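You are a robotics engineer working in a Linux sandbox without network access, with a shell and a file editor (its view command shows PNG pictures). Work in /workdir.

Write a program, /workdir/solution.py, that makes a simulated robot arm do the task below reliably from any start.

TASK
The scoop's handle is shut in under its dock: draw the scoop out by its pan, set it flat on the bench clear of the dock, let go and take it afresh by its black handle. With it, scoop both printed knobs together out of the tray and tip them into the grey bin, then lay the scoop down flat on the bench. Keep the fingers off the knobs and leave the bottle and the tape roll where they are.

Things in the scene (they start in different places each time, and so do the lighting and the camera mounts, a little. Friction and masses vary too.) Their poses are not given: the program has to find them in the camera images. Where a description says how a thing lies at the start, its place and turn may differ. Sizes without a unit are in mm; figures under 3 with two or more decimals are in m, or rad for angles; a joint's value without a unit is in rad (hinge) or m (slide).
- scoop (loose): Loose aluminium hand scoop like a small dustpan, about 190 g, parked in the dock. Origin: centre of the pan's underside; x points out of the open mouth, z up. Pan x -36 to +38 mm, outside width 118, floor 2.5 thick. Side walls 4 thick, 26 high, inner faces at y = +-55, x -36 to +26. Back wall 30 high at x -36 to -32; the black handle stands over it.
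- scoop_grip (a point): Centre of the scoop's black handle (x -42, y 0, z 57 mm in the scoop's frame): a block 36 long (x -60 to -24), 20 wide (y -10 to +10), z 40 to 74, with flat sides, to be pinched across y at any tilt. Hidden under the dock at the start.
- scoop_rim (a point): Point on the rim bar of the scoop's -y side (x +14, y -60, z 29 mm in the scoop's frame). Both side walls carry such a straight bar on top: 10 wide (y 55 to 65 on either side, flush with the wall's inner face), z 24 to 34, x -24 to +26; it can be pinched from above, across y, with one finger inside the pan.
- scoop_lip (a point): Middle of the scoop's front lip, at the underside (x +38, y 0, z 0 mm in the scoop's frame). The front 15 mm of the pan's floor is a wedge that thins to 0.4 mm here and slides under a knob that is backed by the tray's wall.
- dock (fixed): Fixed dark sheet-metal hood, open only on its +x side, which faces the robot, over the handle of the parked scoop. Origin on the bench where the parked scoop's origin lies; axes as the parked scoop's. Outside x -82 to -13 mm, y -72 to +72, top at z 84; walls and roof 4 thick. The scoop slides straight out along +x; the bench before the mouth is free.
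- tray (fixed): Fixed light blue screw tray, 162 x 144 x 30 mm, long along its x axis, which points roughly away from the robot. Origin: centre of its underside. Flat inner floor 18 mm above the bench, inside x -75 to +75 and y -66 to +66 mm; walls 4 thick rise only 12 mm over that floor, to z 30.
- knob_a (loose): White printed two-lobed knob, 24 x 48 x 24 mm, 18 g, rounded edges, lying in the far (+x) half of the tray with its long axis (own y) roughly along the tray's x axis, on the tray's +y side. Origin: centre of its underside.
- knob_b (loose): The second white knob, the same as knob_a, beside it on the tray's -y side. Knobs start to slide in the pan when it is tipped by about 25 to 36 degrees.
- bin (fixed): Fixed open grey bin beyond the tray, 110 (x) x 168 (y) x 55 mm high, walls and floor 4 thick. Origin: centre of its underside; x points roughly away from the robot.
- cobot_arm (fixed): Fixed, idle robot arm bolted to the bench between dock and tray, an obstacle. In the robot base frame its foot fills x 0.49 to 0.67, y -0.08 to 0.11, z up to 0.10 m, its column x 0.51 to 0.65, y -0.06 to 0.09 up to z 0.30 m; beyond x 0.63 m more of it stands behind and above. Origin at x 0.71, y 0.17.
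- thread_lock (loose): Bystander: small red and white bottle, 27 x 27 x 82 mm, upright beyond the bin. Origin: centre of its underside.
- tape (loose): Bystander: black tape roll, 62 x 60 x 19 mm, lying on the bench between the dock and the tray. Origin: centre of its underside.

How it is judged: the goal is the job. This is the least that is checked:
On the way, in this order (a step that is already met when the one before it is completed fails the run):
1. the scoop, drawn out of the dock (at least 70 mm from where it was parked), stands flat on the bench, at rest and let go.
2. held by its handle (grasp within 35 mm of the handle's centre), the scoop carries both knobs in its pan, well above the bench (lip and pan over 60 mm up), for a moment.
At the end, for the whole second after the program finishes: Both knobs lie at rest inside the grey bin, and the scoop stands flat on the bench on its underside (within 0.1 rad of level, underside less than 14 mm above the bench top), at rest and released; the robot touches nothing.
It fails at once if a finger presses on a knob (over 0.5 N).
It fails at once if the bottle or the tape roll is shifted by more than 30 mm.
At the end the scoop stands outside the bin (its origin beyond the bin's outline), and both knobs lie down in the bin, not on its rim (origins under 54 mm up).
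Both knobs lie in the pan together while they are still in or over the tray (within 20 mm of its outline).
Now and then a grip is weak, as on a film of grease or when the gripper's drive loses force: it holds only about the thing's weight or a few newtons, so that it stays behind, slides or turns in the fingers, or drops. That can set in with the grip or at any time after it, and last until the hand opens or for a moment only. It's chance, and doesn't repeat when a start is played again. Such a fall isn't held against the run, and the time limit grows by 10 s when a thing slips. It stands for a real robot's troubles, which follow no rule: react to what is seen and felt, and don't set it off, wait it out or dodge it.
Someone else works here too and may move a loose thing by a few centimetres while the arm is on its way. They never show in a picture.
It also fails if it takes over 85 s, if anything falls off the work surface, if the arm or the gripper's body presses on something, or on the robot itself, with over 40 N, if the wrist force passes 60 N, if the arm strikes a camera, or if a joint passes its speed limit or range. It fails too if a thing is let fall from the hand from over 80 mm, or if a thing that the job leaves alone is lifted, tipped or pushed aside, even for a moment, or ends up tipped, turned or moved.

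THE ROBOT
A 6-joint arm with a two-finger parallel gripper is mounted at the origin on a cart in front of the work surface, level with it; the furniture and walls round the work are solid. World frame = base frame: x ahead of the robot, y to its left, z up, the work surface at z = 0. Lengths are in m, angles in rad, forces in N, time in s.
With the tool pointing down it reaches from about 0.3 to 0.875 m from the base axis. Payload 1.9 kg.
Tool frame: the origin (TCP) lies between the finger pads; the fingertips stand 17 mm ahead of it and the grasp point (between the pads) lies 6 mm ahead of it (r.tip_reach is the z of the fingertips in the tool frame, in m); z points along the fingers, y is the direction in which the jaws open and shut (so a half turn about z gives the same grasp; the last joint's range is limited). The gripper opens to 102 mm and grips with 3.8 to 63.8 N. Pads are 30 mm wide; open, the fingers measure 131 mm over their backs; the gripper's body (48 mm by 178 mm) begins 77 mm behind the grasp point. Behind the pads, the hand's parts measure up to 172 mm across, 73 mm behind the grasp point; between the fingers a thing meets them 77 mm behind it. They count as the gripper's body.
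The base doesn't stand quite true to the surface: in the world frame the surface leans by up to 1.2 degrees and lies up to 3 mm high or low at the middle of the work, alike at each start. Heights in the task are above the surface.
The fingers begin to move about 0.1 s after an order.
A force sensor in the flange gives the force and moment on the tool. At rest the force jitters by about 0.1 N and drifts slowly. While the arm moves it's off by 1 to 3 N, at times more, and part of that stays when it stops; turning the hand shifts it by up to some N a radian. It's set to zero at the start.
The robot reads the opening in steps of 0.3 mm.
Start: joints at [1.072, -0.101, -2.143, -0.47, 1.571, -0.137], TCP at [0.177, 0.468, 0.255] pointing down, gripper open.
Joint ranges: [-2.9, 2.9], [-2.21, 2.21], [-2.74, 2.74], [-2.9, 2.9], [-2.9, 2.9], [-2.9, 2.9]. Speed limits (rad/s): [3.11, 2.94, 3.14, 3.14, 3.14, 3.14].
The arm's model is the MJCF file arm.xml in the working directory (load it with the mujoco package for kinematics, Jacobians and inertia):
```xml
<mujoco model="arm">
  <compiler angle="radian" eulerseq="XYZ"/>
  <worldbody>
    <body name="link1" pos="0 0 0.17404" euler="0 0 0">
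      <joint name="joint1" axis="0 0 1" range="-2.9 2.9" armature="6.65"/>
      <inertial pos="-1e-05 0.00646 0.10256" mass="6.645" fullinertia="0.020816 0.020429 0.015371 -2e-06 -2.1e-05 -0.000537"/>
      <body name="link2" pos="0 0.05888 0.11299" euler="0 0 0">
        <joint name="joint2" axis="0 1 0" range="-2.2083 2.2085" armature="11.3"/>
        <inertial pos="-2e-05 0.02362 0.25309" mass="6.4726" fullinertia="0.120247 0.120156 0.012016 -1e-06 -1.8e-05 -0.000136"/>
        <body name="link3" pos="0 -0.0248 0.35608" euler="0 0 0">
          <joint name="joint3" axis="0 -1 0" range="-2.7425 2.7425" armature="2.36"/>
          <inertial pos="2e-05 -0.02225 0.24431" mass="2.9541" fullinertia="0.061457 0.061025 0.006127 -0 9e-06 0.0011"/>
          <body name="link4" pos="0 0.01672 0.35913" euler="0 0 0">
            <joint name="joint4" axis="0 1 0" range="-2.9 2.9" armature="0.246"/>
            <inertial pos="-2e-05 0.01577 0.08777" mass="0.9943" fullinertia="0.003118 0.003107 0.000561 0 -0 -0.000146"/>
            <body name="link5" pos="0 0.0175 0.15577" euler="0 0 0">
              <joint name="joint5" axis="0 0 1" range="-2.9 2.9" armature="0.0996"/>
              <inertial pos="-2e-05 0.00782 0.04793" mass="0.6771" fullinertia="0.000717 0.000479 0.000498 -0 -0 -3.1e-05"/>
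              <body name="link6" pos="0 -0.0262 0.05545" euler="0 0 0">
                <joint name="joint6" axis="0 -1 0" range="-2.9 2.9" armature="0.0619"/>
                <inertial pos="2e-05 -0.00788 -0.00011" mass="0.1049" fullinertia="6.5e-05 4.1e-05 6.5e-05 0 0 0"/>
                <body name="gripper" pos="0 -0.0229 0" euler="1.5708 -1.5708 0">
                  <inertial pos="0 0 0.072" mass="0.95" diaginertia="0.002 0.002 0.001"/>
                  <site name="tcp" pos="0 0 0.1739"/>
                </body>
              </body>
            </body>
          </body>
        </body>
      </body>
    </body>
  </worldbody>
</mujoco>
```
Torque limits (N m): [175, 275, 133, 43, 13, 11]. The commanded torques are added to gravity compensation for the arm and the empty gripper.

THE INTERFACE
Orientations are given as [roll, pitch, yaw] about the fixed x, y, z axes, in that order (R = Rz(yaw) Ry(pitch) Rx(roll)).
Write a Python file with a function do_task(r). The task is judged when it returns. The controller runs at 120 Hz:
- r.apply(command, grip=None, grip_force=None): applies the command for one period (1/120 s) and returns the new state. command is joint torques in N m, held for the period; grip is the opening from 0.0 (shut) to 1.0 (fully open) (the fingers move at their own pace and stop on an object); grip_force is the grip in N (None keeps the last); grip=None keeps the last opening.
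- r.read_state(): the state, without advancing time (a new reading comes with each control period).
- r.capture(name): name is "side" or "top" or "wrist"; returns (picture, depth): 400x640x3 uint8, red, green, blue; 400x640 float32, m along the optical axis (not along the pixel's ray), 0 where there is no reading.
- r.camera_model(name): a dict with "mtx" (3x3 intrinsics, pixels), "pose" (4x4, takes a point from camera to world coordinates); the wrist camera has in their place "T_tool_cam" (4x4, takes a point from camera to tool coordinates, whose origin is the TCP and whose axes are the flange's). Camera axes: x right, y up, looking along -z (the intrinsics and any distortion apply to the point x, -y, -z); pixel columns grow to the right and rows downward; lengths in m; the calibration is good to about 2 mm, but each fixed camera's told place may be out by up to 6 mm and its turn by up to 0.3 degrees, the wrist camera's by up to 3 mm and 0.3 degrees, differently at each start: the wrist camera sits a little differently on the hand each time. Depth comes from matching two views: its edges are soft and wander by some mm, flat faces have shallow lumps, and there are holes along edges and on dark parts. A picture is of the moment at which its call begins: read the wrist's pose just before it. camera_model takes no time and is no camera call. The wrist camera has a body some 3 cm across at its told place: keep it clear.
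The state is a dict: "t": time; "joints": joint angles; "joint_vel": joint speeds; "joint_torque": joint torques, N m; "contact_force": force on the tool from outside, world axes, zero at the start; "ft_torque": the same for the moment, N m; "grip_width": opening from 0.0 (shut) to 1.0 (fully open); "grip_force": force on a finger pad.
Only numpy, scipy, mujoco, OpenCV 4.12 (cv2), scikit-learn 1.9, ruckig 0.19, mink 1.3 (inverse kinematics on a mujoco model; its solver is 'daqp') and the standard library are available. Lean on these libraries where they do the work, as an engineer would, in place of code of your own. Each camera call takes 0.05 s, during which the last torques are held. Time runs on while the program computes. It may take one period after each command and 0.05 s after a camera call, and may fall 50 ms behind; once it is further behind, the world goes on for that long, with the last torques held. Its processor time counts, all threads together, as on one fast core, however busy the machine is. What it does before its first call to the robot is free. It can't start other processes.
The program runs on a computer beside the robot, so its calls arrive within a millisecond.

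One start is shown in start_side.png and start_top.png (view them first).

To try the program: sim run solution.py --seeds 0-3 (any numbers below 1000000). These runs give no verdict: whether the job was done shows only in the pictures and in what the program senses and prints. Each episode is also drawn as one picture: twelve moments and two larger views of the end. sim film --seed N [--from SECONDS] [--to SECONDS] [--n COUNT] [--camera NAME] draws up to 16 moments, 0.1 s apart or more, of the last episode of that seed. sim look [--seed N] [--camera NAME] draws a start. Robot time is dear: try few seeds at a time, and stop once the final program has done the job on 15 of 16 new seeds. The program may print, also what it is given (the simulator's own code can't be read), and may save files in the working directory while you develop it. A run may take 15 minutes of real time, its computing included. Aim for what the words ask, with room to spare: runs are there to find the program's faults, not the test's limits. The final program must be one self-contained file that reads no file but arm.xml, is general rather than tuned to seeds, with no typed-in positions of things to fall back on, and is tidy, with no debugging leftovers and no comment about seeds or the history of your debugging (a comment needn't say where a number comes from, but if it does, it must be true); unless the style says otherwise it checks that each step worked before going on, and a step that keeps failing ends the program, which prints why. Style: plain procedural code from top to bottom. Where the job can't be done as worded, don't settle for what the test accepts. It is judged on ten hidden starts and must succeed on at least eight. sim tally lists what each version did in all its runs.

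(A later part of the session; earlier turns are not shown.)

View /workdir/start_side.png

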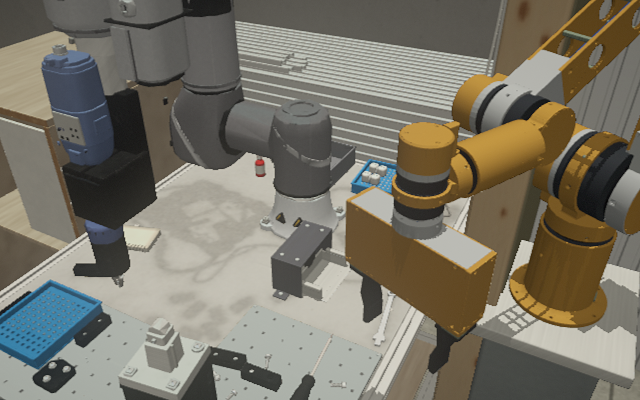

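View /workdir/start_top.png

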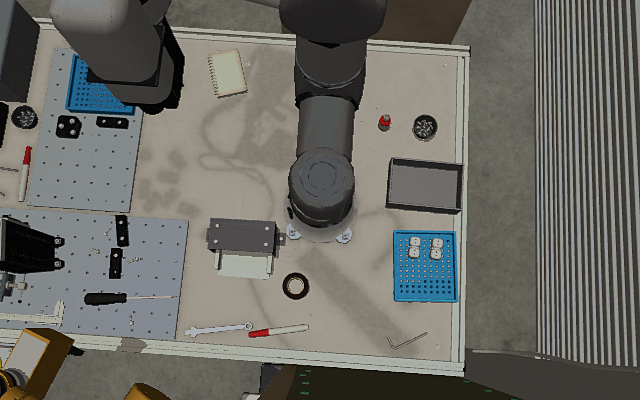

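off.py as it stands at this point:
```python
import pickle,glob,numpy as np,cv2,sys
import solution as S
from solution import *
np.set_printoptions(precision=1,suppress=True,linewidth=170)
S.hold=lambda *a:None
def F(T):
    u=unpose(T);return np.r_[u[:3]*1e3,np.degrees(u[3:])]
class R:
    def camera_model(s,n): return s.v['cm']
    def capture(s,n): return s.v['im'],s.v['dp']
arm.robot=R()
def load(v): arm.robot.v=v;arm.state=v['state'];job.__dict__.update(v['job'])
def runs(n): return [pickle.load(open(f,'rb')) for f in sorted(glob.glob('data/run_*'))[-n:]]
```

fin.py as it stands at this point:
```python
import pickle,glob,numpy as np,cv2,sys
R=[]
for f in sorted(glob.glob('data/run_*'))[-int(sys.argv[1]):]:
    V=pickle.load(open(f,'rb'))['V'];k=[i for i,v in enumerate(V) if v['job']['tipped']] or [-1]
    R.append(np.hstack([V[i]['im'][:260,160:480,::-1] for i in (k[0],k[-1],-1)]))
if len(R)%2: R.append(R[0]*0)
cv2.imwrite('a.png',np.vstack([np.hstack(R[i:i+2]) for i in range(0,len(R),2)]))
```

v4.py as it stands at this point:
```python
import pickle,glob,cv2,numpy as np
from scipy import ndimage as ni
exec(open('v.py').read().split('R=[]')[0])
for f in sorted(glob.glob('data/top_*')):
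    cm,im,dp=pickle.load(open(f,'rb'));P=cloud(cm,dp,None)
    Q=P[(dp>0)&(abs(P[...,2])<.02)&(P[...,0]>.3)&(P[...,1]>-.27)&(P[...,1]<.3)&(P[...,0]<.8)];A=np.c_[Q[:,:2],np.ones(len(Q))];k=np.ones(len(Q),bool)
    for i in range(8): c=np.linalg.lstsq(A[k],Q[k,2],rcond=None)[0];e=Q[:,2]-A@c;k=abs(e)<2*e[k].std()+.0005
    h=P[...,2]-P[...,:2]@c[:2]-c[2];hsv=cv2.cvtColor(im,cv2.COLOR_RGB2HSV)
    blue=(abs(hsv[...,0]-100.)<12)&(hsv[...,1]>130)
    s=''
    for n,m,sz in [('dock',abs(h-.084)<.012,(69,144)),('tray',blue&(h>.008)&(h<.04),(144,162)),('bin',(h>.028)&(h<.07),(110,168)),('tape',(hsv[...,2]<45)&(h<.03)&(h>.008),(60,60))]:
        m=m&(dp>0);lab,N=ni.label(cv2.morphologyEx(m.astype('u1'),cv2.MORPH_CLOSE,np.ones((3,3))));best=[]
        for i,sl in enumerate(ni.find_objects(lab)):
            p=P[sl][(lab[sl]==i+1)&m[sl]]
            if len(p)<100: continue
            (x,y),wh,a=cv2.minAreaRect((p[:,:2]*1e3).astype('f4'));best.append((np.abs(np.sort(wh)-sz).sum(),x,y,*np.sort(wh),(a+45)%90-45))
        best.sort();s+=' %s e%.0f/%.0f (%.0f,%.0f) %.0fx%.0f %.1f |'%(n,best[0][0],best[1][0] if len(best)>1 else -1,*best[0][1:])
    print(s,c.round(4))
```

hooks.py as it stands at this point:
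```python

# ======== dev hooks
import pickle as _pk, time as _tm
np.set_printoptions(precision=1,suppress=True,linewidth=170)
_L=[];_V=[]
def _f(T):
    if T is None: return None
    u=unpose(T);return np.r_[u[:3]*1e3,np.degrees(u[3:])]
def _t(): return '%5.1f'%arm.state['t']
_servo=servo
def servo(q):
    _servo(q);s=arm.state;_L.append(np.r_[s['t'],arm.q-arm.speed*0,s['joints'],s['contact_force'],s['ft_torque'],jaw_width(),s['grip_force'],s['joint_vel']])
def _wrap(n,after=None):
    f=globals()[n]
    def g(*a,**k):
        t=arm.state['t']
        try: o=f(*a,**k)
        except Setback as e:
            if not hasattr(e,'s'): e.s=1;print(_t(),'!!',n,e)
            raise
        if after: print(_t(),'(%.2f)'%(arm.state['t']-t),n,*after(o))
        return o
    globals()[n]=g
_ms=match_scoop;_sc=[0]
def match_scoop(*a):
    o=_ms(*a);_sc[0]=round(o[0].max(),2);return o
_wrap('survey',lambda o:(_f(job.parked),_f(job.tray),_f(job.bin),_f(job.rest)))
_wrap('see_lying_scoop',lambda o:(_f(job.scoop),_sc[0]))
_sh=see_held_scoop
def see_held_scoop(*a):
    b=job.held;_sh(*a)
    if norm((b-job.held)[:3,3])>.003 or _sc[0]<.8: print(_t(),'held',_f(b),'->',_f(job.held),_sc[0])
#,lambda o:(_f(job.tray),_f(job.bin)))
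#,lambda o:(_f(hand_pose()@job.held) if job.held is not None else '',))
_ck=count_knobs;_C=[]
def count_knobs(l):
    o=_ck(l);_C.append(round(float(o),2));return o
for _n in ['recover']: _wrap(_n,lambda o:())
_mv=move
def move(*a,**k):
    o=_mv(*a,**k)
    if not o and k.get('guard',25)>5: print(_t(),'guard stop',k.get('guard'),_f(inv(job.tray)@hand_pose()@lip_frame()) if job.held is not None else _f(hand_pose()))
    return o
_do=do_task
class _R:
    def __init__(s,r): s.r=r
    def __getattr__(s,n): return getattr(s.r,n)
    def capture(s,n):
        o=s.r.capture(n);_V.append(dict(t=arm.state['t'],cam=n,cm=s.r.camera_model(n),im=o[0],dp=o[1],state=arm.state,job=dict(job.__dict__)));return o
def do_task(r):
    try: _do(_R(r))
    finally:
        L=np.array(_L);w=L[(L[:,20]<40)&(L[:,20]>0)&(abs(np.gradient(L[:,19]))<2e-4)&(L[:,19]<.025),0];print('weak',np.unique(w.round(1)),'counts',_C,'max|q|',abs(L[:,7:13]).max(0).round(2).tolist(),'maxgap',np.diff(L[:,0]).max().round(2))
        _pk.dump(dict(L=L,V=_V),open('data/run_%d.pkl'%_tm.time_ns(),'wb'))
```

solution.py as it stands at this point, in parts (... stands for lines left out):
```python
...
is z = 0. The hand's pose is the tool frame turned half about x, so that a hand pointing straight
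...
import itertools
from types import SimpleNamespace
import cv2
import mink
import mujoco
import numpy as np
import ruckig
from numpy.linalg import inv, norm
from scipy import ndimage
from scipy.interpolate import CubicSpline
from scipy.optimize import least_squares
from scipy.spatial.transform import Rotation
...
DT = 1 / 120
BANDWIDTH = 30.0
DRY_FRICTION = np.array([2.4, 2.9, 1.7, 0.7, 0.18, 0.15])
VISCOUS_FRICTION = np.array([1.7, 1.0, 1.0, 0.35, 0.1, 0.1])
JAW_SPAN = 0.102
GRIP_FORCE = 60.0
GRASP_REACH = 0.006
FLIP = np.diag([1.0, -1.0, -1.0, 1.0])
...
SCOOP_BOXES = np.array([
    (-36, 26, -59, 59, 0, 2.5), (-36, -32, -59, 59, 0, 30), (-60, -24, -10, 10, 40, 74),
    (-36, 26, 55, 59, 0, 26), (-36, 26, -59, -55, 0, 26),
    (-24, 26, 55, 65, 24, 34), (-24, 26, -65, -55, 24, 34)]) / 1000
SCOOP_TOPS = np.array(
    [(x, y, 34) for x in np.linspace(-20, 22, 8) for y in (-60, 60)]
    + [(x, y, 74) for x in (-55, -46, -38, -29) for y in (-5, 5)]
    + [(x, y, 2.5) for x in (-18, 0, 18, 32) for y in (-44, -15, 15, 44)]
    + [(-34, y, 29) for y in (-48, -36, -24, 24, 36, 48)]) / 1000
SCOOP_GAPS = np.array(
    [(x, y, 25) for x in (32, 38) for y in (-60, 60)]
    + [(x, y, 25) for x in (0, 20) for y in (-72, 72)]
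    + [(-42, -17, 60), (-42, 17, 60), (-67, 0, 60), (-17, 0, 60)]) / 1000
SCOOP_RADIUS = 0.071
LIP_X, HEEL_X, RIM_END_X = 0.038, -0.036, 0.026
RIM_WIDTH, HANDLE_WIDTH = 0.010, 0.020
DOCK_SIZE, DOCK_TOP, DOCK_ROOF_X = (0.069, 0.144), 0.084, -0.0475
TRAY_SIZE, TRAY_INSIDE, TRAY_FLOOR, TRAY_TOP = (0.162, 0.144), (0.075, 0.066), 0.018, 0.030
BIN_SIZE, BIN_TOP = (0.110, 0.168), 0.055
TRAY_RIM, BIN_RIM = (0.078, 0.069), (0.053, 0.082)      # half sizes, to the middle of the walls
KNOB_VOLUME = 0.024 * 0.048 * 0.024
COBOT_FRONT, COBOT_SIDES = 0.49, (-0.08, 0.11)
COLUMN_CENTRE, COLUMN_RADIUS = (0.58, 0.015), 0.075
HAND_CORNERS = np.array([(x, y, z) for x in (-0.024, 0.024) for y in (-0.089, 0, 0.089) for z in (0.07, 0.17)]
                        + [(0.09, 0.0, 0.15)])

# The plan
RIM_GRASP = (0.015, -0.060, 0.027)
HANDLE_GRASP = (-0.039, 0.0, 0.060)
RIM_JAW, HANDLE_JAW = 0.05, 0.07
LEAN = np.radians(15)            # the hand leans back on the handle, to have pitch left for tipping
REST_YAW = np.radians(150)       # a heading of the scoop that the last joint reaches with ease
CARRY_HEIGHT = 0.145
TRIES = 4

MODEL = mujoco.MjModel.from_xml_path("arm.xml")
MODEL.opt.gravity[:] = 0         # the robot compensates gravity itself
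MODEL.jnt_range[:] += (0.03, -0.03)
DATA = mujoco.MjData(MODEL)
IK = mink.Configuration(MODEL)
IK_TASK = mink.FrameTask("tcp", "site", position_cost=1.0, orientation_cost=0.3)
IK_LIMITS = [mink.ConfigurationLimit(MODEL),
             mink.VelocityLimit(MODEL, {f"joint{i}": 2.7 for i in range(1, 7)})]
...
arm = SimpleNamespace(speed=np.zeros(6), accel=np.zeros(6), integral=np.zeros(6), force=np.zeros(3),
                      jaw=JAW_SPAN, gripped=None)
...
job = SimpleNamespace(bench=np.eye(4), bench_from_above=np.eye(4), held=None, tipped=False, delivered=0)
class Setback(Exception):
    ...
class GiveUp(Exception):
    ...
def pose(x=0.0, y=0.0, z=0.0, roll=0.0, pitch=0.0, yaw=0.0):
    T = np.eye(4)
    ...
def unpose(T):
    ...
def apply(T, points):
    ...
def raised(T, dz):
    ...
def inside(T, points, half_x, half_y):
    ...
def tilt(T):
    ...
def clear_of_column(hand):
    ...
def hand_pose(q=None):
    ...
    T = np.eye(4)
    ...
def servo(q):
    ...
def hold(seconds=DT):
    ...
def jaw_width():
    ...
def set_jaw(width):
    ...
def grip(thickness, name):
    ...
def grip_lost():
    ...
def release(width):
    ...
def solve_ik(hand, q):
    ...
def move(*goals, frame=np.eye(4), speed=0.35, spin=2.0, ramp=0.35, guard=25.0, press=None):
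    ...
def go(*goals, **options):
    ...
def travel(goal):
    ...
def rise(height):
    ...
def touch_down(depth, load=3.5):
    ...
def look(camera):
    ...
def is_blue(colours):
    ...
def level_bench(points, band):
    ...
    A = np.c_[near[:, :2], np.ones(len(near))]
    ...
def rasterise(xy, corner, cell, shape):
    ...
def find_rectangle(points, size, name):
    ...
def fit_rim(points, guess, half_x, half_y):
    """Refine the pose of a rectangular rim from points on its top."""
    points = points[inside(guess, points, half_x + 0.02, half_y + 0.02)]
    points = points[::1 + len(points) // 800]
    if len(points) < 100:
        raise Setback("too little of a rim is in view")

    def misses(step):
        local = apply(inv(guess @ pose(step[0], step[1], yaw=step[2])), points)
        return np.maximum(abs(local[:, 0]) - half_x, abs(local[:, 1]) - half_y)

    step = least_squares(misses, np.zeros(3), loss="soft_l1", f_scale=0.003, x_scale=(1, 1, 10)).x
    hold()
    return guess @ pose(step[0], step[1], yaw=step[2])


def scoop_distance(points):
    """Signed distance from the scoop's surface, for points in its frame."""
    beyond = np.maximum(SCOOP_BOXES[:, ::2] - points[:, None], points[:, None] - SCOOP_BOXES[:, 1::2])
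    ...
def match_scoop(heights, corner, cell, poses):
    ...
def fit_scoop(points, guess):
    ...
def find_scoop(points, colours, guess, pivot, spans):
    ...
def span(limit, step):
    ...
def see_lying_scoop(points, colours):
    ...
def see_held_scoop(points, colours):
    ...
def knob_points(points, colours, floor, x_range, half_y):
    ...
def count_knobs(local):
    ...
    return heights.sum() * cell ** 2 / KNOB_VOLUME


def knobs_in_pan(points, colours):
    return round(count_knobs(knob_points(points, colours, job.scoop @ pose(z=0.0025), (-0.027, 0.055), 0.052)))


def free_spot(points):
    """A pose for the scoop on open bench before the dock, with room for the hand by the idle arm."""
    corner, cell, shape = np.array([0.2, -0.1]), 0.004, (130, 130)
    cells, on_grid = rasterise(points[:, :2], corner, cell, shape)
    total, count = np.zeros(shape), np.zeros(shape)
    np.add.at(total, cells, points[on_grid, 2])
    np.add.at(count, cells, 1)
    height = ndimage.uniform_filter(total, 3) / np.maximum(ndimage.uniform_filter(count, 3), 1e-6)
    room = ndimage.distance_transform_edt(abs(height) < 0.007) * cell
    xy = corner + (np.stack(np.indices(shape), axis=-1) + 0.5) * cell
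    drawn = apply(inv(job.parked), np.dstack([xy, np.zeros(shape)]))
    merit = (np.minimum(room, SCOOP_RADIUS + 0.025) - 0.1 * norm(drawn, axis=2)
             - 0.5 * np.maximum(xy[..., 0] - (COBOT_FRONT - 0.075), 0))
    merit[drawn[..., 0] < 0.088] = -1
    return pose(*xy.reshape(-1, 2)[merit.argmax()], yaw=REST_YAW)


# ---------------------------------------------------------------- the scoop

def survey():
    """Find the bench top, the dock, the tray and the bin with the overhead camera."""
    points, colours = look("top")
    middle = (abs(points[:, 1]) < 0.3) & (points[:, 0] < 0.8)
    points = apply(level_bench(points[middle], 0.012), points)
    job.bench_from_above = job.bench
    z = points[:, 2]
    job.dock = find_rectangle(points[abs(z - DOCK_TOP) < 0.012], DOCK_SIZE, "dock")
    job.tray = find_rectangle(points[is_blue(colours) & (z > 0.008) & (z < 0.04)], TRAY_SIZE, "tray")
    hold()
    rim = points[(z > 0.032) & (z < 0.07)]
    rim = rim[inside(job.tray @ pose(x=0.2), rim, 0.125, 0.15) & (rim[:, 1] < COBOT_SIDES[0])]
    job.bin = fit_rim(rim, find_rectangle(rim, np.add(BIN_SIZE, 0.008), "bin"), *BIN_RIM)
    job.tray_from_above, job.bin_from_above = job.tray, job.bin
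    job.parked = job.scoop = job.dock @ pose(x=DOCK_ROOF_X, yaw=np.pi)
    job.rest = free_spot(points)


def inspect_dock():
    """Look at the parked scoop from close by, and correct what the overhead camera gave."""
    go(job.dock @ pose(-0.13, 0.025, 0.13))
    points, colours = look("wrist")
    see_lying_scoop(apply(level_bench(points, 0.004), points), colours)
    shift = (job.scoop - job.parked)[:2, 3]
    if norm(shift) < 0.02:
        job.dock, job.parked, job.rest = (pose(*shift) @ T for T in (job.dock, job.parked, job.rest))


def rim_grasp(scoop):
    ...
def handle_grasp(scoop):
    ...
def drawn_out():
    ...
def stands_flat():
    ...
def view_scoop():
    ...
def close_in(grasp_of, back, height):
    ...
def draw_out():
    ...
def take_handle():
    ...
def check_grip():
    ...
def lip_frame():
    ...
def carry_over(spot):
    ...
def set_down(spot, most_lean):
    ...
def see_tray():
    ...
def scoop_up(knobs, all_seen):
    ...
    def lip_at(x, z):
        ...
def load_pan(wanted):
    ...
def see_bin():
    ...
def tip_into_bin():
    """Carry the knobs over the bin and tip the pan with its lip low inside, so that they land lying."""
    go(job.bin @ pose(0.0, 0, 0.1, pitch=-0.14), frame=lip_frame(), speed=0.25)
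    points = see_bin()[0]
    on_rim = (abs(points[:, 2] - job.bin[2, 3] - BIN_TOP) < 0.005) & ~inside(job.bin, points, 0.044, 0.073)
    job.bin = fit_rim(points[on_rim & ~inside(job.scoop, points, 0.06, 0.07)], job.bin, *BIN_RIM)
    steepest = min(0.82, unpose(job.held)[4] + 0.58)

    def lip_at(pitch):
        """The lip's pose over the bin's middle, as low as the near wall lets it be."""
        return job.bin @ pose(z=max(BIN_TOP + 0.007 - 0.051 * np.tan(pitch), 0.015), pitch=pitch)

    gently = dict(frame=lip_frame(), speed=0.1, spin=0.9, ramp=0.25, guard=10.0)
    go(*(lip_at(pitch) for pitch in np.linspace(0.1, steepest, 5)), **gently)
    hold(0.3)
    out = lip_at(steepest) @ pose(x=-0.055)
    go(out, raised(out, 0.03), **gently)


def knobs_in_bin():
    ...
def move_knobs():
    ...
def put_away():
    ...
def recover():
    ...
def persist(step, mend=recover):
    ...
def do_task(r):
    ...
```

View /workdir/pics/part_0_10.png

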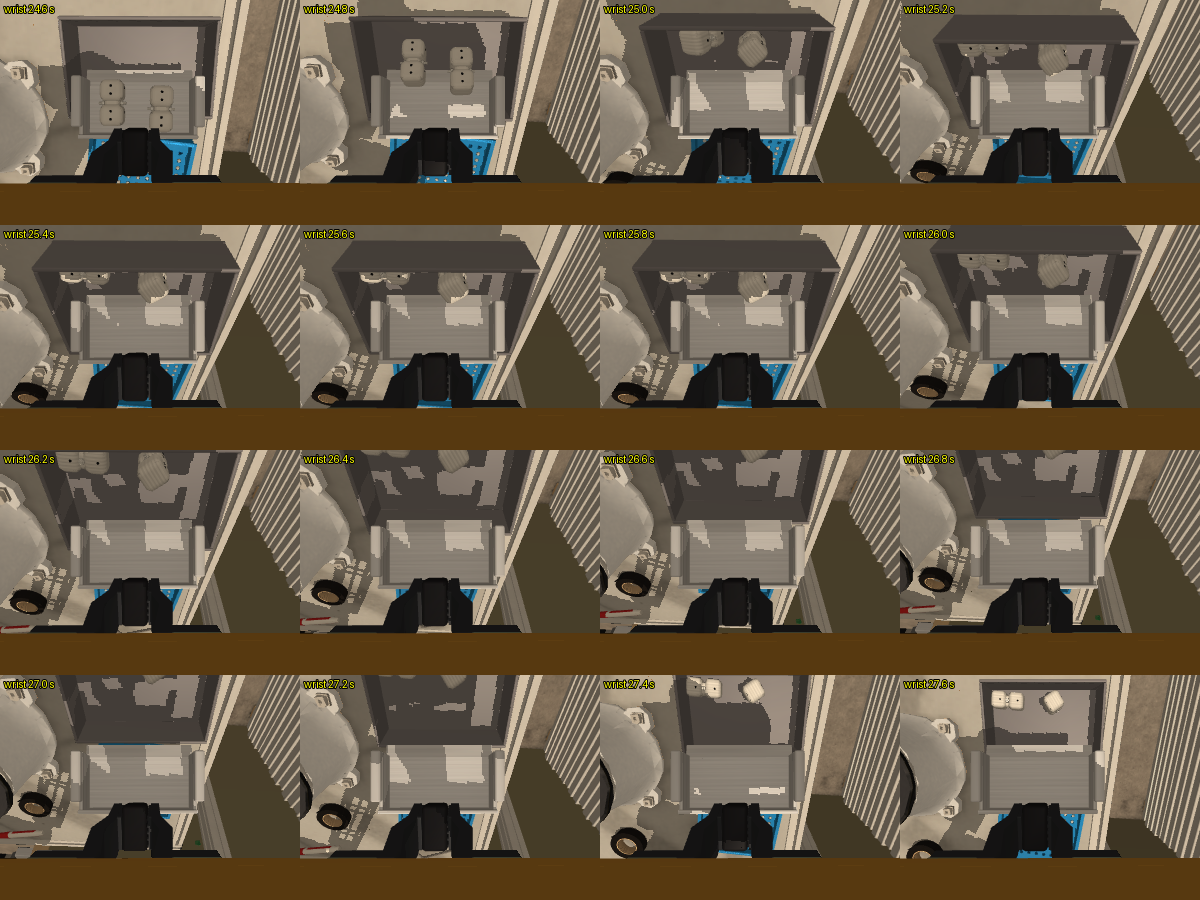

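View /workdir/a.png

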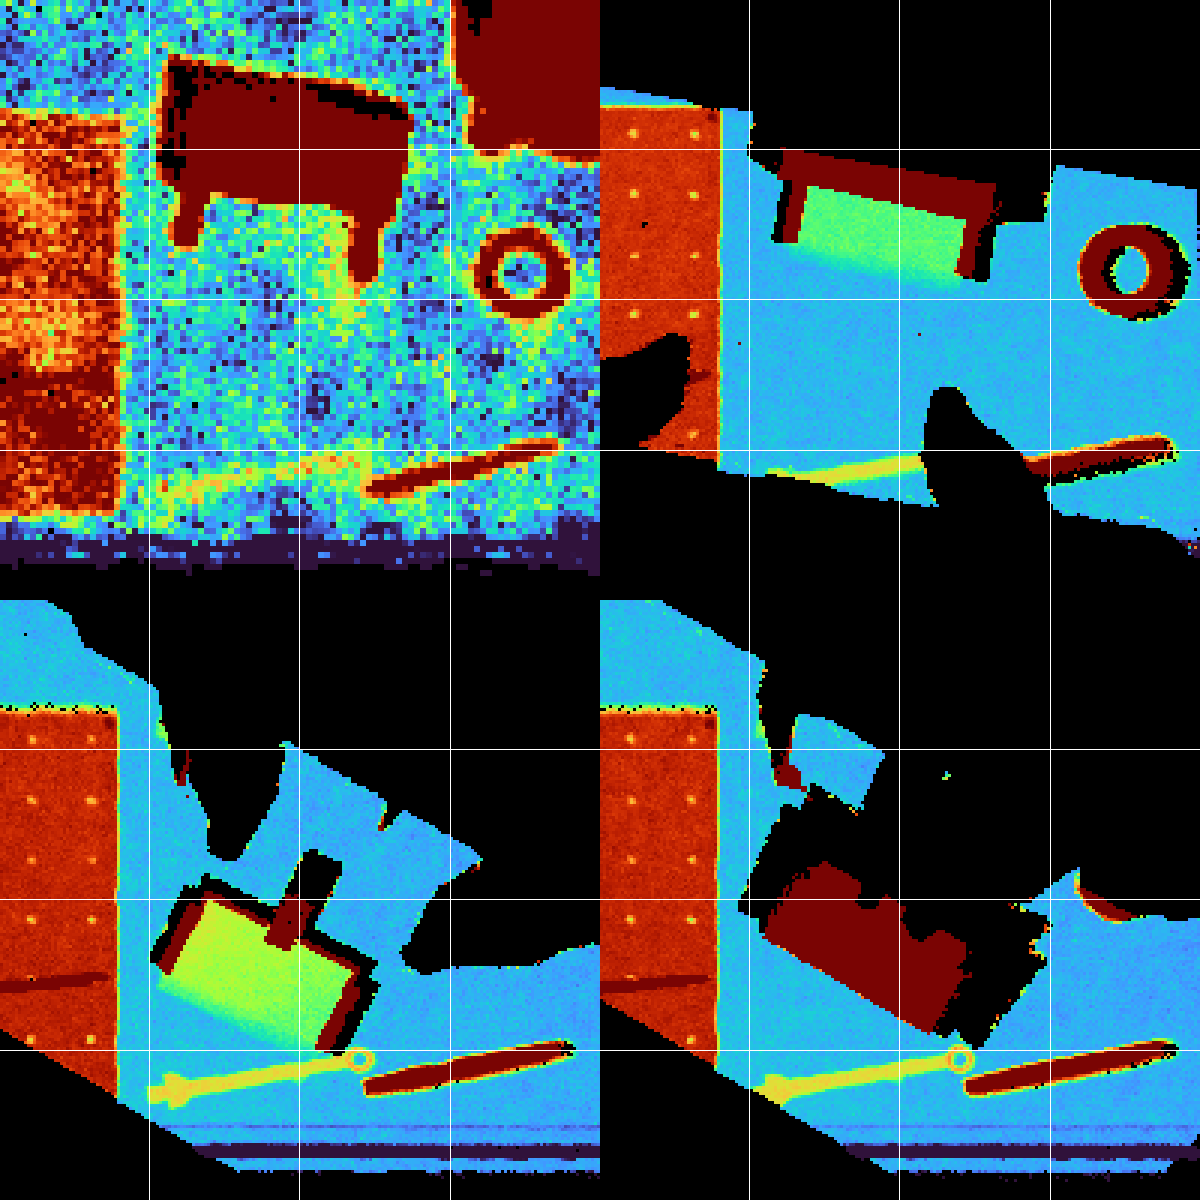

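```bash
cd /workdir; cat ed.py - > e1.py <<'E'
rep('REST_YAW = np.radians(150) ','REST_YAW = np.radians(160) ')
rep('SCOOP_RADIUS = 0.071\n','''SCOOP_OUTLINE = np.array(
    [(x, y, 0) for x in (-36, -12, 12, 38) for y in (-63, -30, 0, 30, 63)] + [(-60, 0, 0)]) / 1000
''')
cut('def free_spot','# ---------------------------------------------------------------- the scoop','''def free_spot(points):
    """A pose for the scoop on open bench: out of the dock, but no farther from it than is needed
    to leave the hand room beside the idle arm."""
    points = points[~inside(job.parked, points, 0.05, 0.08) | (points[:, 2] > 0.05)]
    corner, cell, shape = job.parked[:2, 3] - (0.35, 0.25), 0.004, (125, 125)
    cells, on_grid = rasterise(points[:, :2], corner, cell, shape)
    total, count = np.zeros(shape), np.zeros(shape)
    np.add.at(total, cells, points[on_grid, 2])
    np.add.at(count, cells, 1)
    height = ndimage.uniform_filter(total, 3) / np.maximum(ndimage.uniform_filter(count, 3), 1e-6)
    room = ndimage.distance_transform_edt(abs(height) < 0.007) * cell
    draws = np.array(list(itertools.product(np.arange(0.083, 0.24, 0.005), span(0.08, 0.005), [0.0])))
    spots = apply(job.parked, draws)
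    outlines = spots[:, None] + apply(pose(yaw=REST_YAW), SCOOP_OUTLINE)
    cells = np.clip(((outlines[..., :2] - corner) / cell).astype(int), 0, len(room) - 1)
    merit = (np.minimum(room[cells[..., 0], cells[..., 1]].min(axis=1), 0.022) - 0.2 * norm(draws, axis=1)
             - 0.6 * np.maximum(spots[:, 0] - (COBOT_FRONT - 0.075), 0))
    return pose(*spots[merit.argmax(), :2], yaw=REST_YAW)


''')
rep('''    job.rest = free_spot(points)


def inspect''','''    job.overview = points


def inspect''')
rep('''        job.dock, job.parked, job.rest = (pose(*shift) @ T for T in (job.dock, job.parked, job.rest))
''','''        job.dock, job.parked = pose(*shift) @ job.dock, job.scoop
        job.overview = apply(pose(*shift), job.overview)
        job.bench_from_above = job.bench_from_above @ pose(*-shift)
    job.rest = free_spot(job.overview)
''')
rep('''        """The lip's pose over the bin's middle, as low as the near wall lets it be."""
        return job.bin @ pose(z=max(BIN_TOP + 0.007 - 0.051 * np.tan(pitch), 0.015), pitch=pitch)''','''        """The lip's pose just beyond the bin's middle, as low as the near wall lets it be."""
        return job.bin @ pose(0.012, 0, max(BIN_TOP + 0.006 - 0.063 * np.tan(pitch), 0.013), pitch=pitch)''')
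rep('speed=0.1, spin=0.9, ramp=0.25, guard=10.0','speed=0.12, spin=1.0, ramp=0.25, guard=10.0')
rep('np.linspace(0.1, steepest, 5)','np.linspace(0.1, steepest, 7)')
rep('pose(x=-0.055)\n    go(out','pose(x=-0.06)\n    go(out')
rep('go(job.bin @ pose(0.0, 0, 0.1,','go(job.bin @ pose(0.005, 0, 0.1,')
rep('with its lip low inside, so that they land lying.','with its lip low inside.')
open('solution.py','w').write(s)
E
python3 e1.py
cat > t3.py <<'E'
from off import *
for f in sorted(glob.glob('data/top_*')):
    cm,im,dp=pickle.load(open(f,'rb'));arm.robot.v=dict(cm=cm,im=im,dp=dp);arm.state=dict(joints=np.zeros(6));job.bench=job.bench_from_above=np.eye(4)
    survey();r=free_spot(job.overview);print(F(job.parked)[[0,1,5]],F(r)[:2],F(inv(job.parked)@r)[:2],F(job.bin)[[0,1,5]],clear_of_column(raised(handle_grasp(r),.05)))
E
python3 t3.py
cat > inject.py <<'E'
# ======== fault injection (test harness only)
_st={}
_ap=lambda s,tau,grip=None,grip_force=None: s.r.apply(tau,*_fault(grip,grip_force))
_R.apply=lambda s,tau,grip=None,grip_force=None: s.r.apply(tau,**dict(zip(('grip','grip_force'),_fault(grip,grip_force))))
_pf=globals()[_PHASE]
def _mark(*a,**k):
    _st.setdefault('t0',arm.state['t']+_DELAY);return _pf(*a,**k)
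_mark.__name__=_PHASE;globals()[_PHASE]=_mark
def _fault(g,f):
    t=arm.state['t']
    if 't0' not in _st or t<_st['t0'] or 'end' in _st or (g>0 and 'on' not in _st): return g,f
    if 'on' not in _st: _st['on']=t;print(_t(),'INJECT',_KIND)
    if g>0 or (_KIND=='drop' and t>_st['on']+.25): _st['end']=1;return g,f
    return (jaw_width()/JAW_SPAN*0+(arm.gripped or .02)/JAW_SPAN+.03,f) if _KIND=='drop' else (g,3.8)
E
cat > inj.sh <<'E'
# seed phase delay kind
(cat solution.py hooks.py; echo "_PHASE,_DELAY,_KIND='$2',$3,'$4'"; cat inject.py) > dev_$1.py; sim run dev_$1.py --seeds $1-$1 | grep -v -e survey -e printed -e '1 run'
E
bash inj.sh 5 see_tray 0.8 weak; bash inj.sh 11 scoop_up 3.0 weak; bash inj.sh 12 see_tray 1.4 drop; bash inj.sh 13 tip_into_bin 1.3 weak; python3 fin.py 4
```

View /workdir/a.png

```text
[589.6 242.9 174. ] [413.9 226.1] [173.  35.] [ 687.7 -211.5    2.2] True
[615.2 240.9 189.6] [414.2 211.8] [203.  -5.] [ 671.5 -217.3   -2.3] True
[551.5 223.2 170.7] [414.6 210. ] [133.  35.] [ 677.5 -177.6   -5. ] True
[551.8 224.3 190.3] [414.7 235. ] [133. -35.] [ 605.9 -224.8   -1.6] True
[577.3 219.6 180.4] [414.3 218.4] [163.   0.] [ 601.1 -197.2   -4.7] True
[548.1 219.9 184.9] [414.8 218.5] [133. -10.] [ 679.  -213.8   -2.8] True
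seed 5: stopped at 0.18 s: the program stopped with an error, or used up its computing time (0.18 s)
  peaks (forces smoothed over 0.04 s; joint_speed as a share of its limit): {'wrist_N': 0.02, 'joint_speed': 0.0}
    Traceback (most recent call last):
      File "/workdir/dev_5.py", line 858, in do_task
        try: _do(_R(r))
             ~~~^^^^^^^
      File "/workdir/dev_5.py", line 799, in do_task
      File "/workdir/dev_5.py", line 788, in persist
        return step()
      File "/workdir/dev_5.py", line 828, in g
        if after: print(_t(),'(%.2f)'%(arm.state['t']-t),n,*after(o))
                                                            ~~~~~^^^
      File "/workdir/dev_5.py", line 834, in <lambda>
    AttributeError: 'types.SimpleNamespace' object has no attribute 'rest'
    weak [] counts [] max|q| [1.07, 0.1, 2.14, 0.47, 1.57, 0.14] maxgap 0.06
seed 11: stopped at 0.18 s: the program stopped with an error, or used up its computing time (0.18 s)
  peaks (forces smoothed over 0.04 s; joint_speed as a share of its limit): {'wrist_N': 0.02, 'joint_speed': 0.0}
    Traceback (most recent call last):
      File "/workdir/dev_11.py", line 858, in do_task
        try: _do(_R(r))
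             ~~~^^^^^^^
      File "/workdir/dev_11.py", line 799, in do_task
      File "/workdir/dev_11.py", line 788, in persist
        return step()
      File "/workdir/dev_11.py", line 828, in g
        if after: print(_t(),'(%.2f)'%(arm.state['t']-t),n,*after(o))
                                                            ~~~~~^^^
      File "/workdir/dev_11.py", line 834, in <lambda>
    AttributeError: 'types.SimpleNamespace' object has no attribute 'rest'
    weak [] counts [] max|q| [1.07, 0.1, 2.14, 0.47, 1.57, 0.14] maxgap 0.06
seed 12: stopped at 0.18 s: the program stopped with an error, or used up its computing time (0.18 s)
  peaks (forces smoothed over 0.04 s; joint_speed as a share of its limit): {'wrist_N': 0.03, 'joint_speed': 0.0}
    Traceback (most recent call last):
      File "/workdir/dev_12.py", line 858, in do_task
        try: _do(_R(r))
             ~~~^^^^^^^
      File "/workdir/dev_12.py", line 799, in do_task
      File "/workdir/dev_12.py", line 788, in persist
        return step()
      File "/workdir/dev_12.py", line 828, in g
        if after: print(_t(),'(%.2f)'%(arm.state['t']-t),n,*after(o))
                                                            ~~~~~^^^
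      File "/workdir/dev_12.py", line 834, in <lambda>
    AttributeError: 'types.SimpleNamespace' object has no attribute 'rest'
    weak [] counts [] max|q| [1.07, 0.1, 2.14, 0.47, 1.57, 0.14] maxgap 0.06
seed 13: stopped at 0.18 s: the program stopped with an error, or used up its computing time (0.18 s)
  peaks (forces smoothed over 0.04 s; joint_speed as a share of its limit): {'wrist_N': 0.02, 'joint_speed': 0.0}
    Traceback (most recent call last):
      File "/workdir/dev_13.py", line 858, in do_task
        try: _do(_R(r))
             ~~~^^^^^^^
      File "/workdir/dev_13.py", line 799, in do_task
      File "/workdir/dev_13.py", line 788, in persist
        return step()
      File "/workdir/dev_13.py", line 828, in g
        if after: print(_t(),'(%.2f)'%(arm.state['t']-t),n,*after(o))
                                                            ~~~~~^^^
      File "/workdir/dev_13.py", line 834, in <lambda>
    AttributeError: 'types.SimpleNamespace' object has no attribute 'rest'
    weak [] counts [] max|q| [1.07, 0.1, 2.14, 0.47, 1.57, 0.14] maxgap 0.06
Traceback (most recent call last):
  File "/workdir/t3.py", line 4, in <module>
    survey();r=free_spot(job.overview);print(F(job.parked)[[0,1,5]],F(r)[:2],F(inv(job.parked)@r)[:2],F(job.bin)[[0,1,5]],clear_of_column(raised(handle_grasp(r),.05)))
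    ~~~~~~^^
  File "/workdir/solution.py", line 513, in survey
    job.bin = fit_rim(rim, find_rectangle(rim, np.add(BIN_SIZE, 0.008), "bin"), *BIN_RIM)
                           ~~~~~~~~~~~~~~^^^^^^^^^^^^^^^^^^^^^^^^^^^^^^^^^^^^^
  File "/workdir/solution.py", line 341, in find_rectangle
    raise Setback(f"the {name} is not to be seen")
solution.Setback: the bin is not to be seen
```

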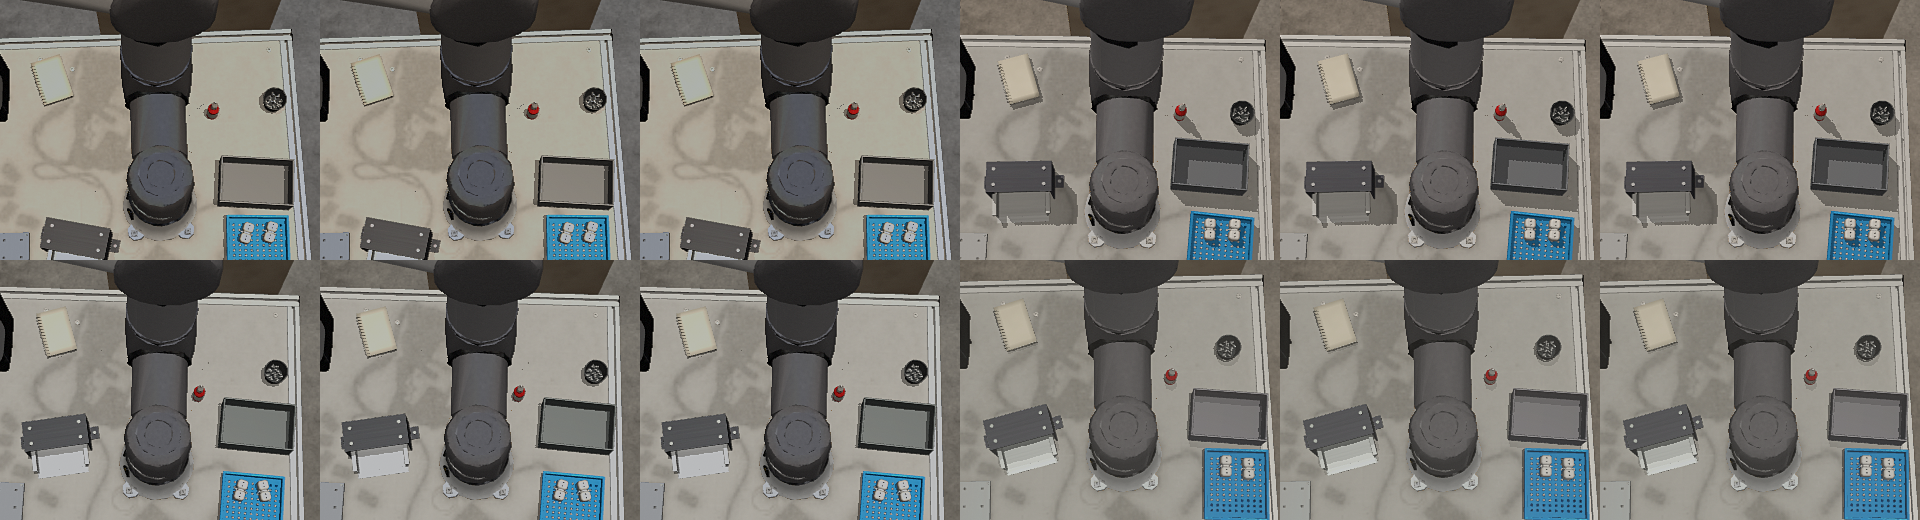

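```bash
cd /workdir; sed -i 's/,_f(job.rest)))/))/' hooks.py
cat > t4.py <<'E'
from off import *
out=[];fr=S.find_rectangle
def g(p,size,name):
    if name=='bin':
        G=np.zeros((70,80),'u1');c,_=rasterise(p[:,:2],(.5,-.36),.004,G.shape);G[c]=255;out.append(cv2.resize(G,None,fx=3,fy=3,interpolation=0))
    return fr(p,size,name)
S.find_rectangle=g
for f in sorted(glob.glob('data/top_*')):
    cm,im,dp=pickle.load(open(f,'rb'));arm.robot.v=dict(cm=cm,im=im,dp=dp);arm.state=dict(joints=np.zeros(6));job.bench=job.bench_from_above=np.eye(4)
    try: survey()
    except Setback as e: print(len(out),e)
cv2.imwrite('a.png',np.vstack([np.hstack(out[i:i+4]) for i in range(0,16,4)]))
E
python3 t4.py
```

View /workdir/a.png

```text
7 the bin is not to be seen
```

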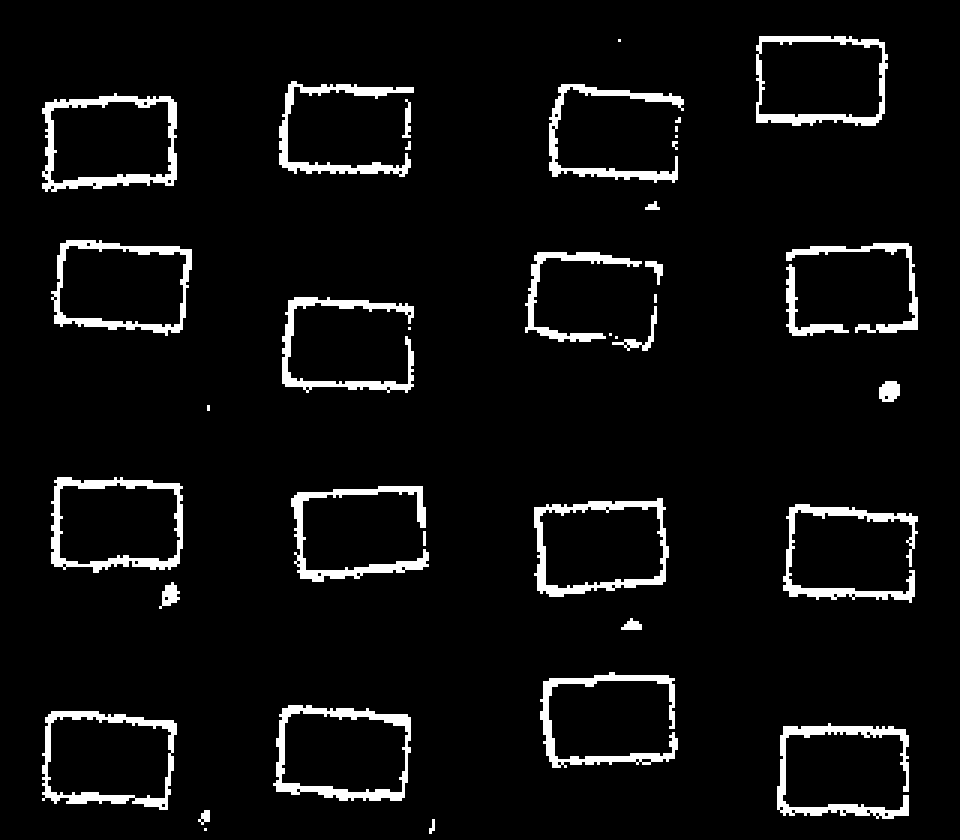

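```bash
cd /workdir; cat ed.py - > e1.py <<'E'
rep('''    job.bin = fit_rim(rim, find_rectangle(rim, np.add(BIN_SIZE, 0.008), "bin"), *BIN_RIM)
''','''    rim = rim[~inside(job.tray, rim, *TRAY_RIM)]
    job.bin = fit_rim(rim, fit_rim(rim, pose(*rim[:, :2].mean(axis=0)), *BIN_RIM), *BIN_RIM)
''')
rep('''    step = least_squares(misses, np.zeros(3), loss="soft_l1", f_scale=0.003, x_scale=(1, 1, 10)).x
    hold()
    return guess @ pose(step[0], step[1], yaw=step[2])''','''    fit = least_squares(misses, np.zeros(3), loss="cauchy", f_scale=0.005, x_scale=(1, 1, 10))
    hold()
    if np.median(abs(fit.fun)) > 0.006:
        raise Setback("a rim does not have the expected outline")
    return guess @ pose(fit.x[0], fit.x[1], yaw=fit.x[2])''')
rep('BIN_SIZE, BIN_TOP = (0.110, 0.168), 0.055','BIN_TOP = 0.055')
open('solution.py','w').write(s)
E
python3 e1.py; python3 t3.py
bash inj.sh 5 see_tray 0.8 weak; bash inj.sh 11 scoop_up 3.0 weak; bash inj.sh 12 see_tray 1.4 drop; bash inj.sh 13 tip_into_bin 1.3 weak; python3 fin.py 4
```

View /workdir/a.png

```text
[589.6 242.9 174. ] [413.9 226.1] [173.  35.] [ 687.6 -211.5    2.2] True
[615.2 240.9 189.6] [414.2 211.8] [203.  -5.] [ 671.4 -217.3   -2.3] True
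[551.5 223.2 170.7] [414.6 210. ] [133.  35.] [ 677.5 -177.6   -5. ] True
[551.8 224.3 190.3] [414.7 235. ] [133. -35.] [ 605.9 -224.8   -1.6] True
[577.3 219.6 180.4] [414.3 218.4] [163.   0.] [ 601.1 -197.2   -4.7] True
[548.1 219.9 184.9] [414.8 218.5] [133. -10.] [ 679.  -213.8   -2.8] True
[451.2 214.6 168.9] [368.8 225.7] [83.  5.] [ 618.  -206.8   -6.4] True
[535.2 228.9 177.4] [411.9 224.6] [123.  10.] [ 605.1 -183.3    2.7] True
[507.  212.2 179.7] [414.  212.6] [93.  0.] [ 637.3 -202.4   -0.1] True
[543.2 229.6 173.1] [414.3 230. ] [128.  15.] [ 647.7 -197.7    4.7] True
[558.3 233.5 178.4] [415.  227.6] [143.  10.] [ 667.8 -197.5    4.2] True
[588.2 239.5 183.7] [415.5 228.3] [173.   0.] [ 677.2 -185.1   -3.6] True
[584.6 240.8 189.4] [415.6 233.1] [168. -20.] [ 671.1 -214.9   -4.3] True
[594.3 232.2 194.9] [414.2 236. ] [173. -50.] [ 663.3 -221.5   -4.5] True
[487.4 231.3 166.2] [400.8 226.9] [83. 25.] [ 618.8 -186.3    2.6] True
[552.6 216.1 193.5] [415.1 219.1] [133. -35.] [ 686.8 -194.2   -1.3] True
seed 5: ran (44.62 s, 0.53 s of it while the program computed)
  peaks (forces smoothed over 0.04 s; joint_speed as a share of its limit): {'wrist_N': 6.44, 'joint_speed': 0.75}
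      1.8 (0.04) see_lying_scoop [452.9 210.5   0.3   0.    0.2 167.8] 0.58
      2.8 (0.04) see_lying_scoop [453.  210.6   0.1   0.    0.4 168.8] 0.46
     10.5 (0.09) see_lying_scoop [351.4 223.4   0.2  -0.1  -0.4 159.7] 0.99
     11.3 (0.09) see_lying_scoop [351.5 223.3   0.7   0.   -0.2 159.4] 0.97
     14.5 INJECT weak
    move_knobs: the grip has gone weak
     20.8 (0.04) see_lying_scoop [ 432.9 -204.6   17.7   -0.1   -0.3   -2.3] 0.99
     21.6 (0.09) see_lying_scoop [ 432.7 -204.7   18.2    0.1   -0.2   -2.5] 0.94
     31.3 held [ 21.7  -0.2 -74.   -0.2  15.   -0.4] -> [ 21.7  -2.9 -74.    0.1  15.1   0.6] 0.79
     43.1 (0.10) see_lying_scoop [370.8 223.9   0.8  -0.1  -0.5 159.9] 0.98
    Done: both knobs are in the bin and the scoop stands on the bench.
    weak [14.5 14.6 14.7 14.8 14.9 15.  15.1 15.2 15.3 15.4 15.5 15.6 15.7 15.8 15.9 16.  16.1 16.2 16.3 16.4 16.5 16.6 16.7 16.8 16.9 17.  17.1 17.2 17.3 17.4 17.5 17.6 17.7
     17.8 17.9 18.  18.1 18.2 18.3 18.4 18.5 18.6 18.7 18.8 18.9 19. ] counts [0.07, 2.01, 2.13, 1.92] max|q| [1.07, 0.82, 2.63, 1.8, 1.82, 2.58] maxgap 0.08
seed 5 drawn, picture: /workdir/pics/film_34_5.png
seed 11: ran (54.0 s, 0.62 s of it while the program computed)
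  peaks (forces smoothed over 0.04 s; joint_speed as a share of its limit): {'wrist_N': 6.21, 'joint_speed': 0.81}
      2.1 (0.09) see_lying_scoop [590.2 242.8   0.2  -0.    0.2 183.3] 0.58
      3.2 (0.10) see_lying_scoop [589.7 242.8   0.5   0.   -0.2 183.1] 0.48
     11.6 (0.09) see_lying_scoop [417.3 232.1  -0.   -0.5   0.1 159.7] 0.99
     12.4 (0.09) see_lying_scoop [417.3 231.8  -0.5  -0.6  -0.1 159.8] 0.97
     20.5 INJECT weak
     23.6 held [ 21.8  -0.3 -74.1  -0.2  14.9   0. ] -> [ -0.2  -0.6 -78.5  -0.5  31.   -0.3] 0.84
    move_knobs: the scoop shifted in the fingers
     25.0 held [ -0.2  -0.6 -78.5  -0.5  31.   -0.3] -> [  0.6  -0.6 -79.   -0.3  30.8  -0.2] 0.78
     29.8 (0.04) see_lying_scoop [ 468.  -202.2   15.9   -0.1   -0.2   -5.4] 1.0
     30.6 (0.09) see_lying_scoop [ 467.3 -201.8   15.3    0.    -0.1   -5.3] 0.97
     52.5 (0.10) see_lying_scoop [413.8 228.5  -0.6  -0.5  -0.2 160. ] 0.93
    Done: both knobs are in the bin and the scoop stands on the bench.
    weak [20.5 20.6 20.7 20.8 20.9 21.  21.1 21.2 21.3 21.4 21.5 21.6 21.7 21.8 21.9 22.  22.1 22.2 22.3 22.4 22.5 22.6 22.7 22.8 22.9 23.  23.1 23.2 23.3 23.4 23.5 23.6 23.7
     23.8 23.9 24.  24.1 24.2 24.3 24.4 24.5 24.6 24.7 24.8 24.9 25.  25.1 25.2 25.3 25.4 25.5 25.6 25.7 25.8 25.9 26.  26.1 26.2 26.3 26.4 26.5 26.6 26.7 26.8 26.9 27.
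     27.1 27.2 27.3 27.4 27.5 27.6 27.7 27.8 27.9 28.  28.1] counts [0.0, 2.06, 0.0, 2.3, 1.96, 2.11] max|q| [1.07, 0.99, 2.59, 1.8, 1.78, 2.58] maxgap 0.07
seed 11 drawn, picture: /workdir/pics/film_35_11.png
seed 12: ran (30.67 s, 1.71 s of it while the program computed)
  peaks (forces smoothed over 0.04 s; joint_speed as a share of its limit): {'wrist_N': 3.2, 'joint_speed': 0.67}
      2.1 (0.09) see_lying_scoop [585.9 238.8   0.3   0.1   0.2 189.4] 0.54
      3.1 (0.04) see_lying_scoop [586.3 238.4   0.4   0.    0.9 188.7] 0.43
     11.4 (0.09) see_lying_scoop [411.3 215.2   0.3   0.2  -0.1 160. ] 0.99
     12.3 (0.09) see_lying_scoop [412.4 214.9   0.5   0.2   0.  160.2] 0.96
     16.0 INJECT drop
    move_knobs: the scoop slipped out of the fingers
     18.4 (0.63) see_lying_scoop [346.6 -84.8 -32.1  -0.1   4.7  59.8] 0.38
     19.4 (0.04) see_lying_scoop [304.9 -89.6 -33.3   0.1   4.8  32.9] 0.36
     20.9 (0.64) see_lying_scoop [278.8 -64.6 -33.3   0.    4.2   3.2] 0.42
     22.4 (0.62) see_lying_scoop [ 291.8 -136.   -33.2   -0.4    3.     5.7] 0.37
     23.9 (0.62) see_lying_scoop [280.7 -89.9 -33.3   0.1   3.5  -9.9] 0.42
    move_knobs: the scoop does not stay in one place
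     26.3 !! see_lying_scoop the scoop is not to be seen
    move_knobs: the scoop is not to be seen
     27.7 !! see_lying_scoop the scoop is not to be seen
    move_knobs: the scoop is not to be seen
     29.2 !! see_lying_scoop the scoop is not to be seen
    move_knobs: the scoop is not to be seen
    Stopped: move_knobs keeps failing: the scoop is not to be seen
    weak [16.2] counts [] max|q| [1.07, 0.84, 2.72, 1.24, 1.76, 2.61] maxgap 0.12
seed 12 drawn, picture: /workdir/pics/film_36_12.png
seed 13: ran (37.14 s, 0.3 s of it while the program computed)
  peaks (forces smoothed over 0.04 s; joint_speed as a share of its limit): {'wrist_N': 4.36, 'joint_speed': 0.79}
      2.1 (0.09) see_lying_scoop [591.  233.3   0.1   0.1   0.2 192.9] 0.5
      3.0 (0.09) see_lying_scoop [590.9 233.3   0.3   0.1   0.3 193.2] 0.4
     11.5 (0.04) see_lying_scoop [416.1 229.7   0.7  -0.3  -0.7 159.8] 0.97
     12.3 (0.09) see_lying_scoop [417.6 228.9   0.6  -0.2  -0.5 159.4] 0.99
     24.8 INJECT weak
     28.5 held [ 22.1  -0.7 -74.1  -0.1  14.9   0. ] -> [  9.   -1.2 -77.9  -0.3  24.7  -0.2] 0.76
     35.6 (0.09) see_lying_scoop [414.  229.5   0.7  -0.2  -0.6 159.8] 0.79
    Done: both knobs are in the bin and the scoop stands on the bench.
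    weak [ 5.   5.1  5.2  5.3  5.4  5.5  5.6  5.7  5.8  5.9  6.   6.1  6.2  6.3  6.4  6.5  6.6  6.7  6.8  6.9  7.   7.1  7.2  7.3  7.4  7.5  7.6  7.7  7.8  7.9  8.   8.1  8.2
     24.8 24.9 25.  25.1 25.2 25.3 25.4 25.5 25.6 25.7 25.8 25.9 26.  26.1 26.2 26.3 26.4 26.5 26.6 26.7 26.8 26.9 27.  27.1 27.2 27.3 27.4 27.5 27.6 27.7 27.8 27.9 28.
     28.1 28.2 28.3 28.4 28.5 28.6 28.7 28.8 28.9 29.  29.1 29.2 29.3 29.4 29.5 29.6 29.7 29.8 29.9 30.  30.1 30.2 30.3 30.4 30.5 30.6 30.7 30.8 30.9 31.  31.1 31.2 31.3
     31.4 31.5 31.6 31.7 31.8 31.9 32.  32.1 32.2 32.3 32.4 32.5 32.6 32.7 32.8 32.9 33.  33.1 33.2 33.3 33.4 33.5 33.6 33.7 33.8 33.9 34.  34.1 34.2 34.3] counts [0.01, 1.92, 2.0, 1.94] max|q| [1.07, 0.94, 2.59, 1.69, 1.81, 2.64] maxgap 0.06
seed 13 drawn, picture: /workdir/pics/film_37_13.png
```

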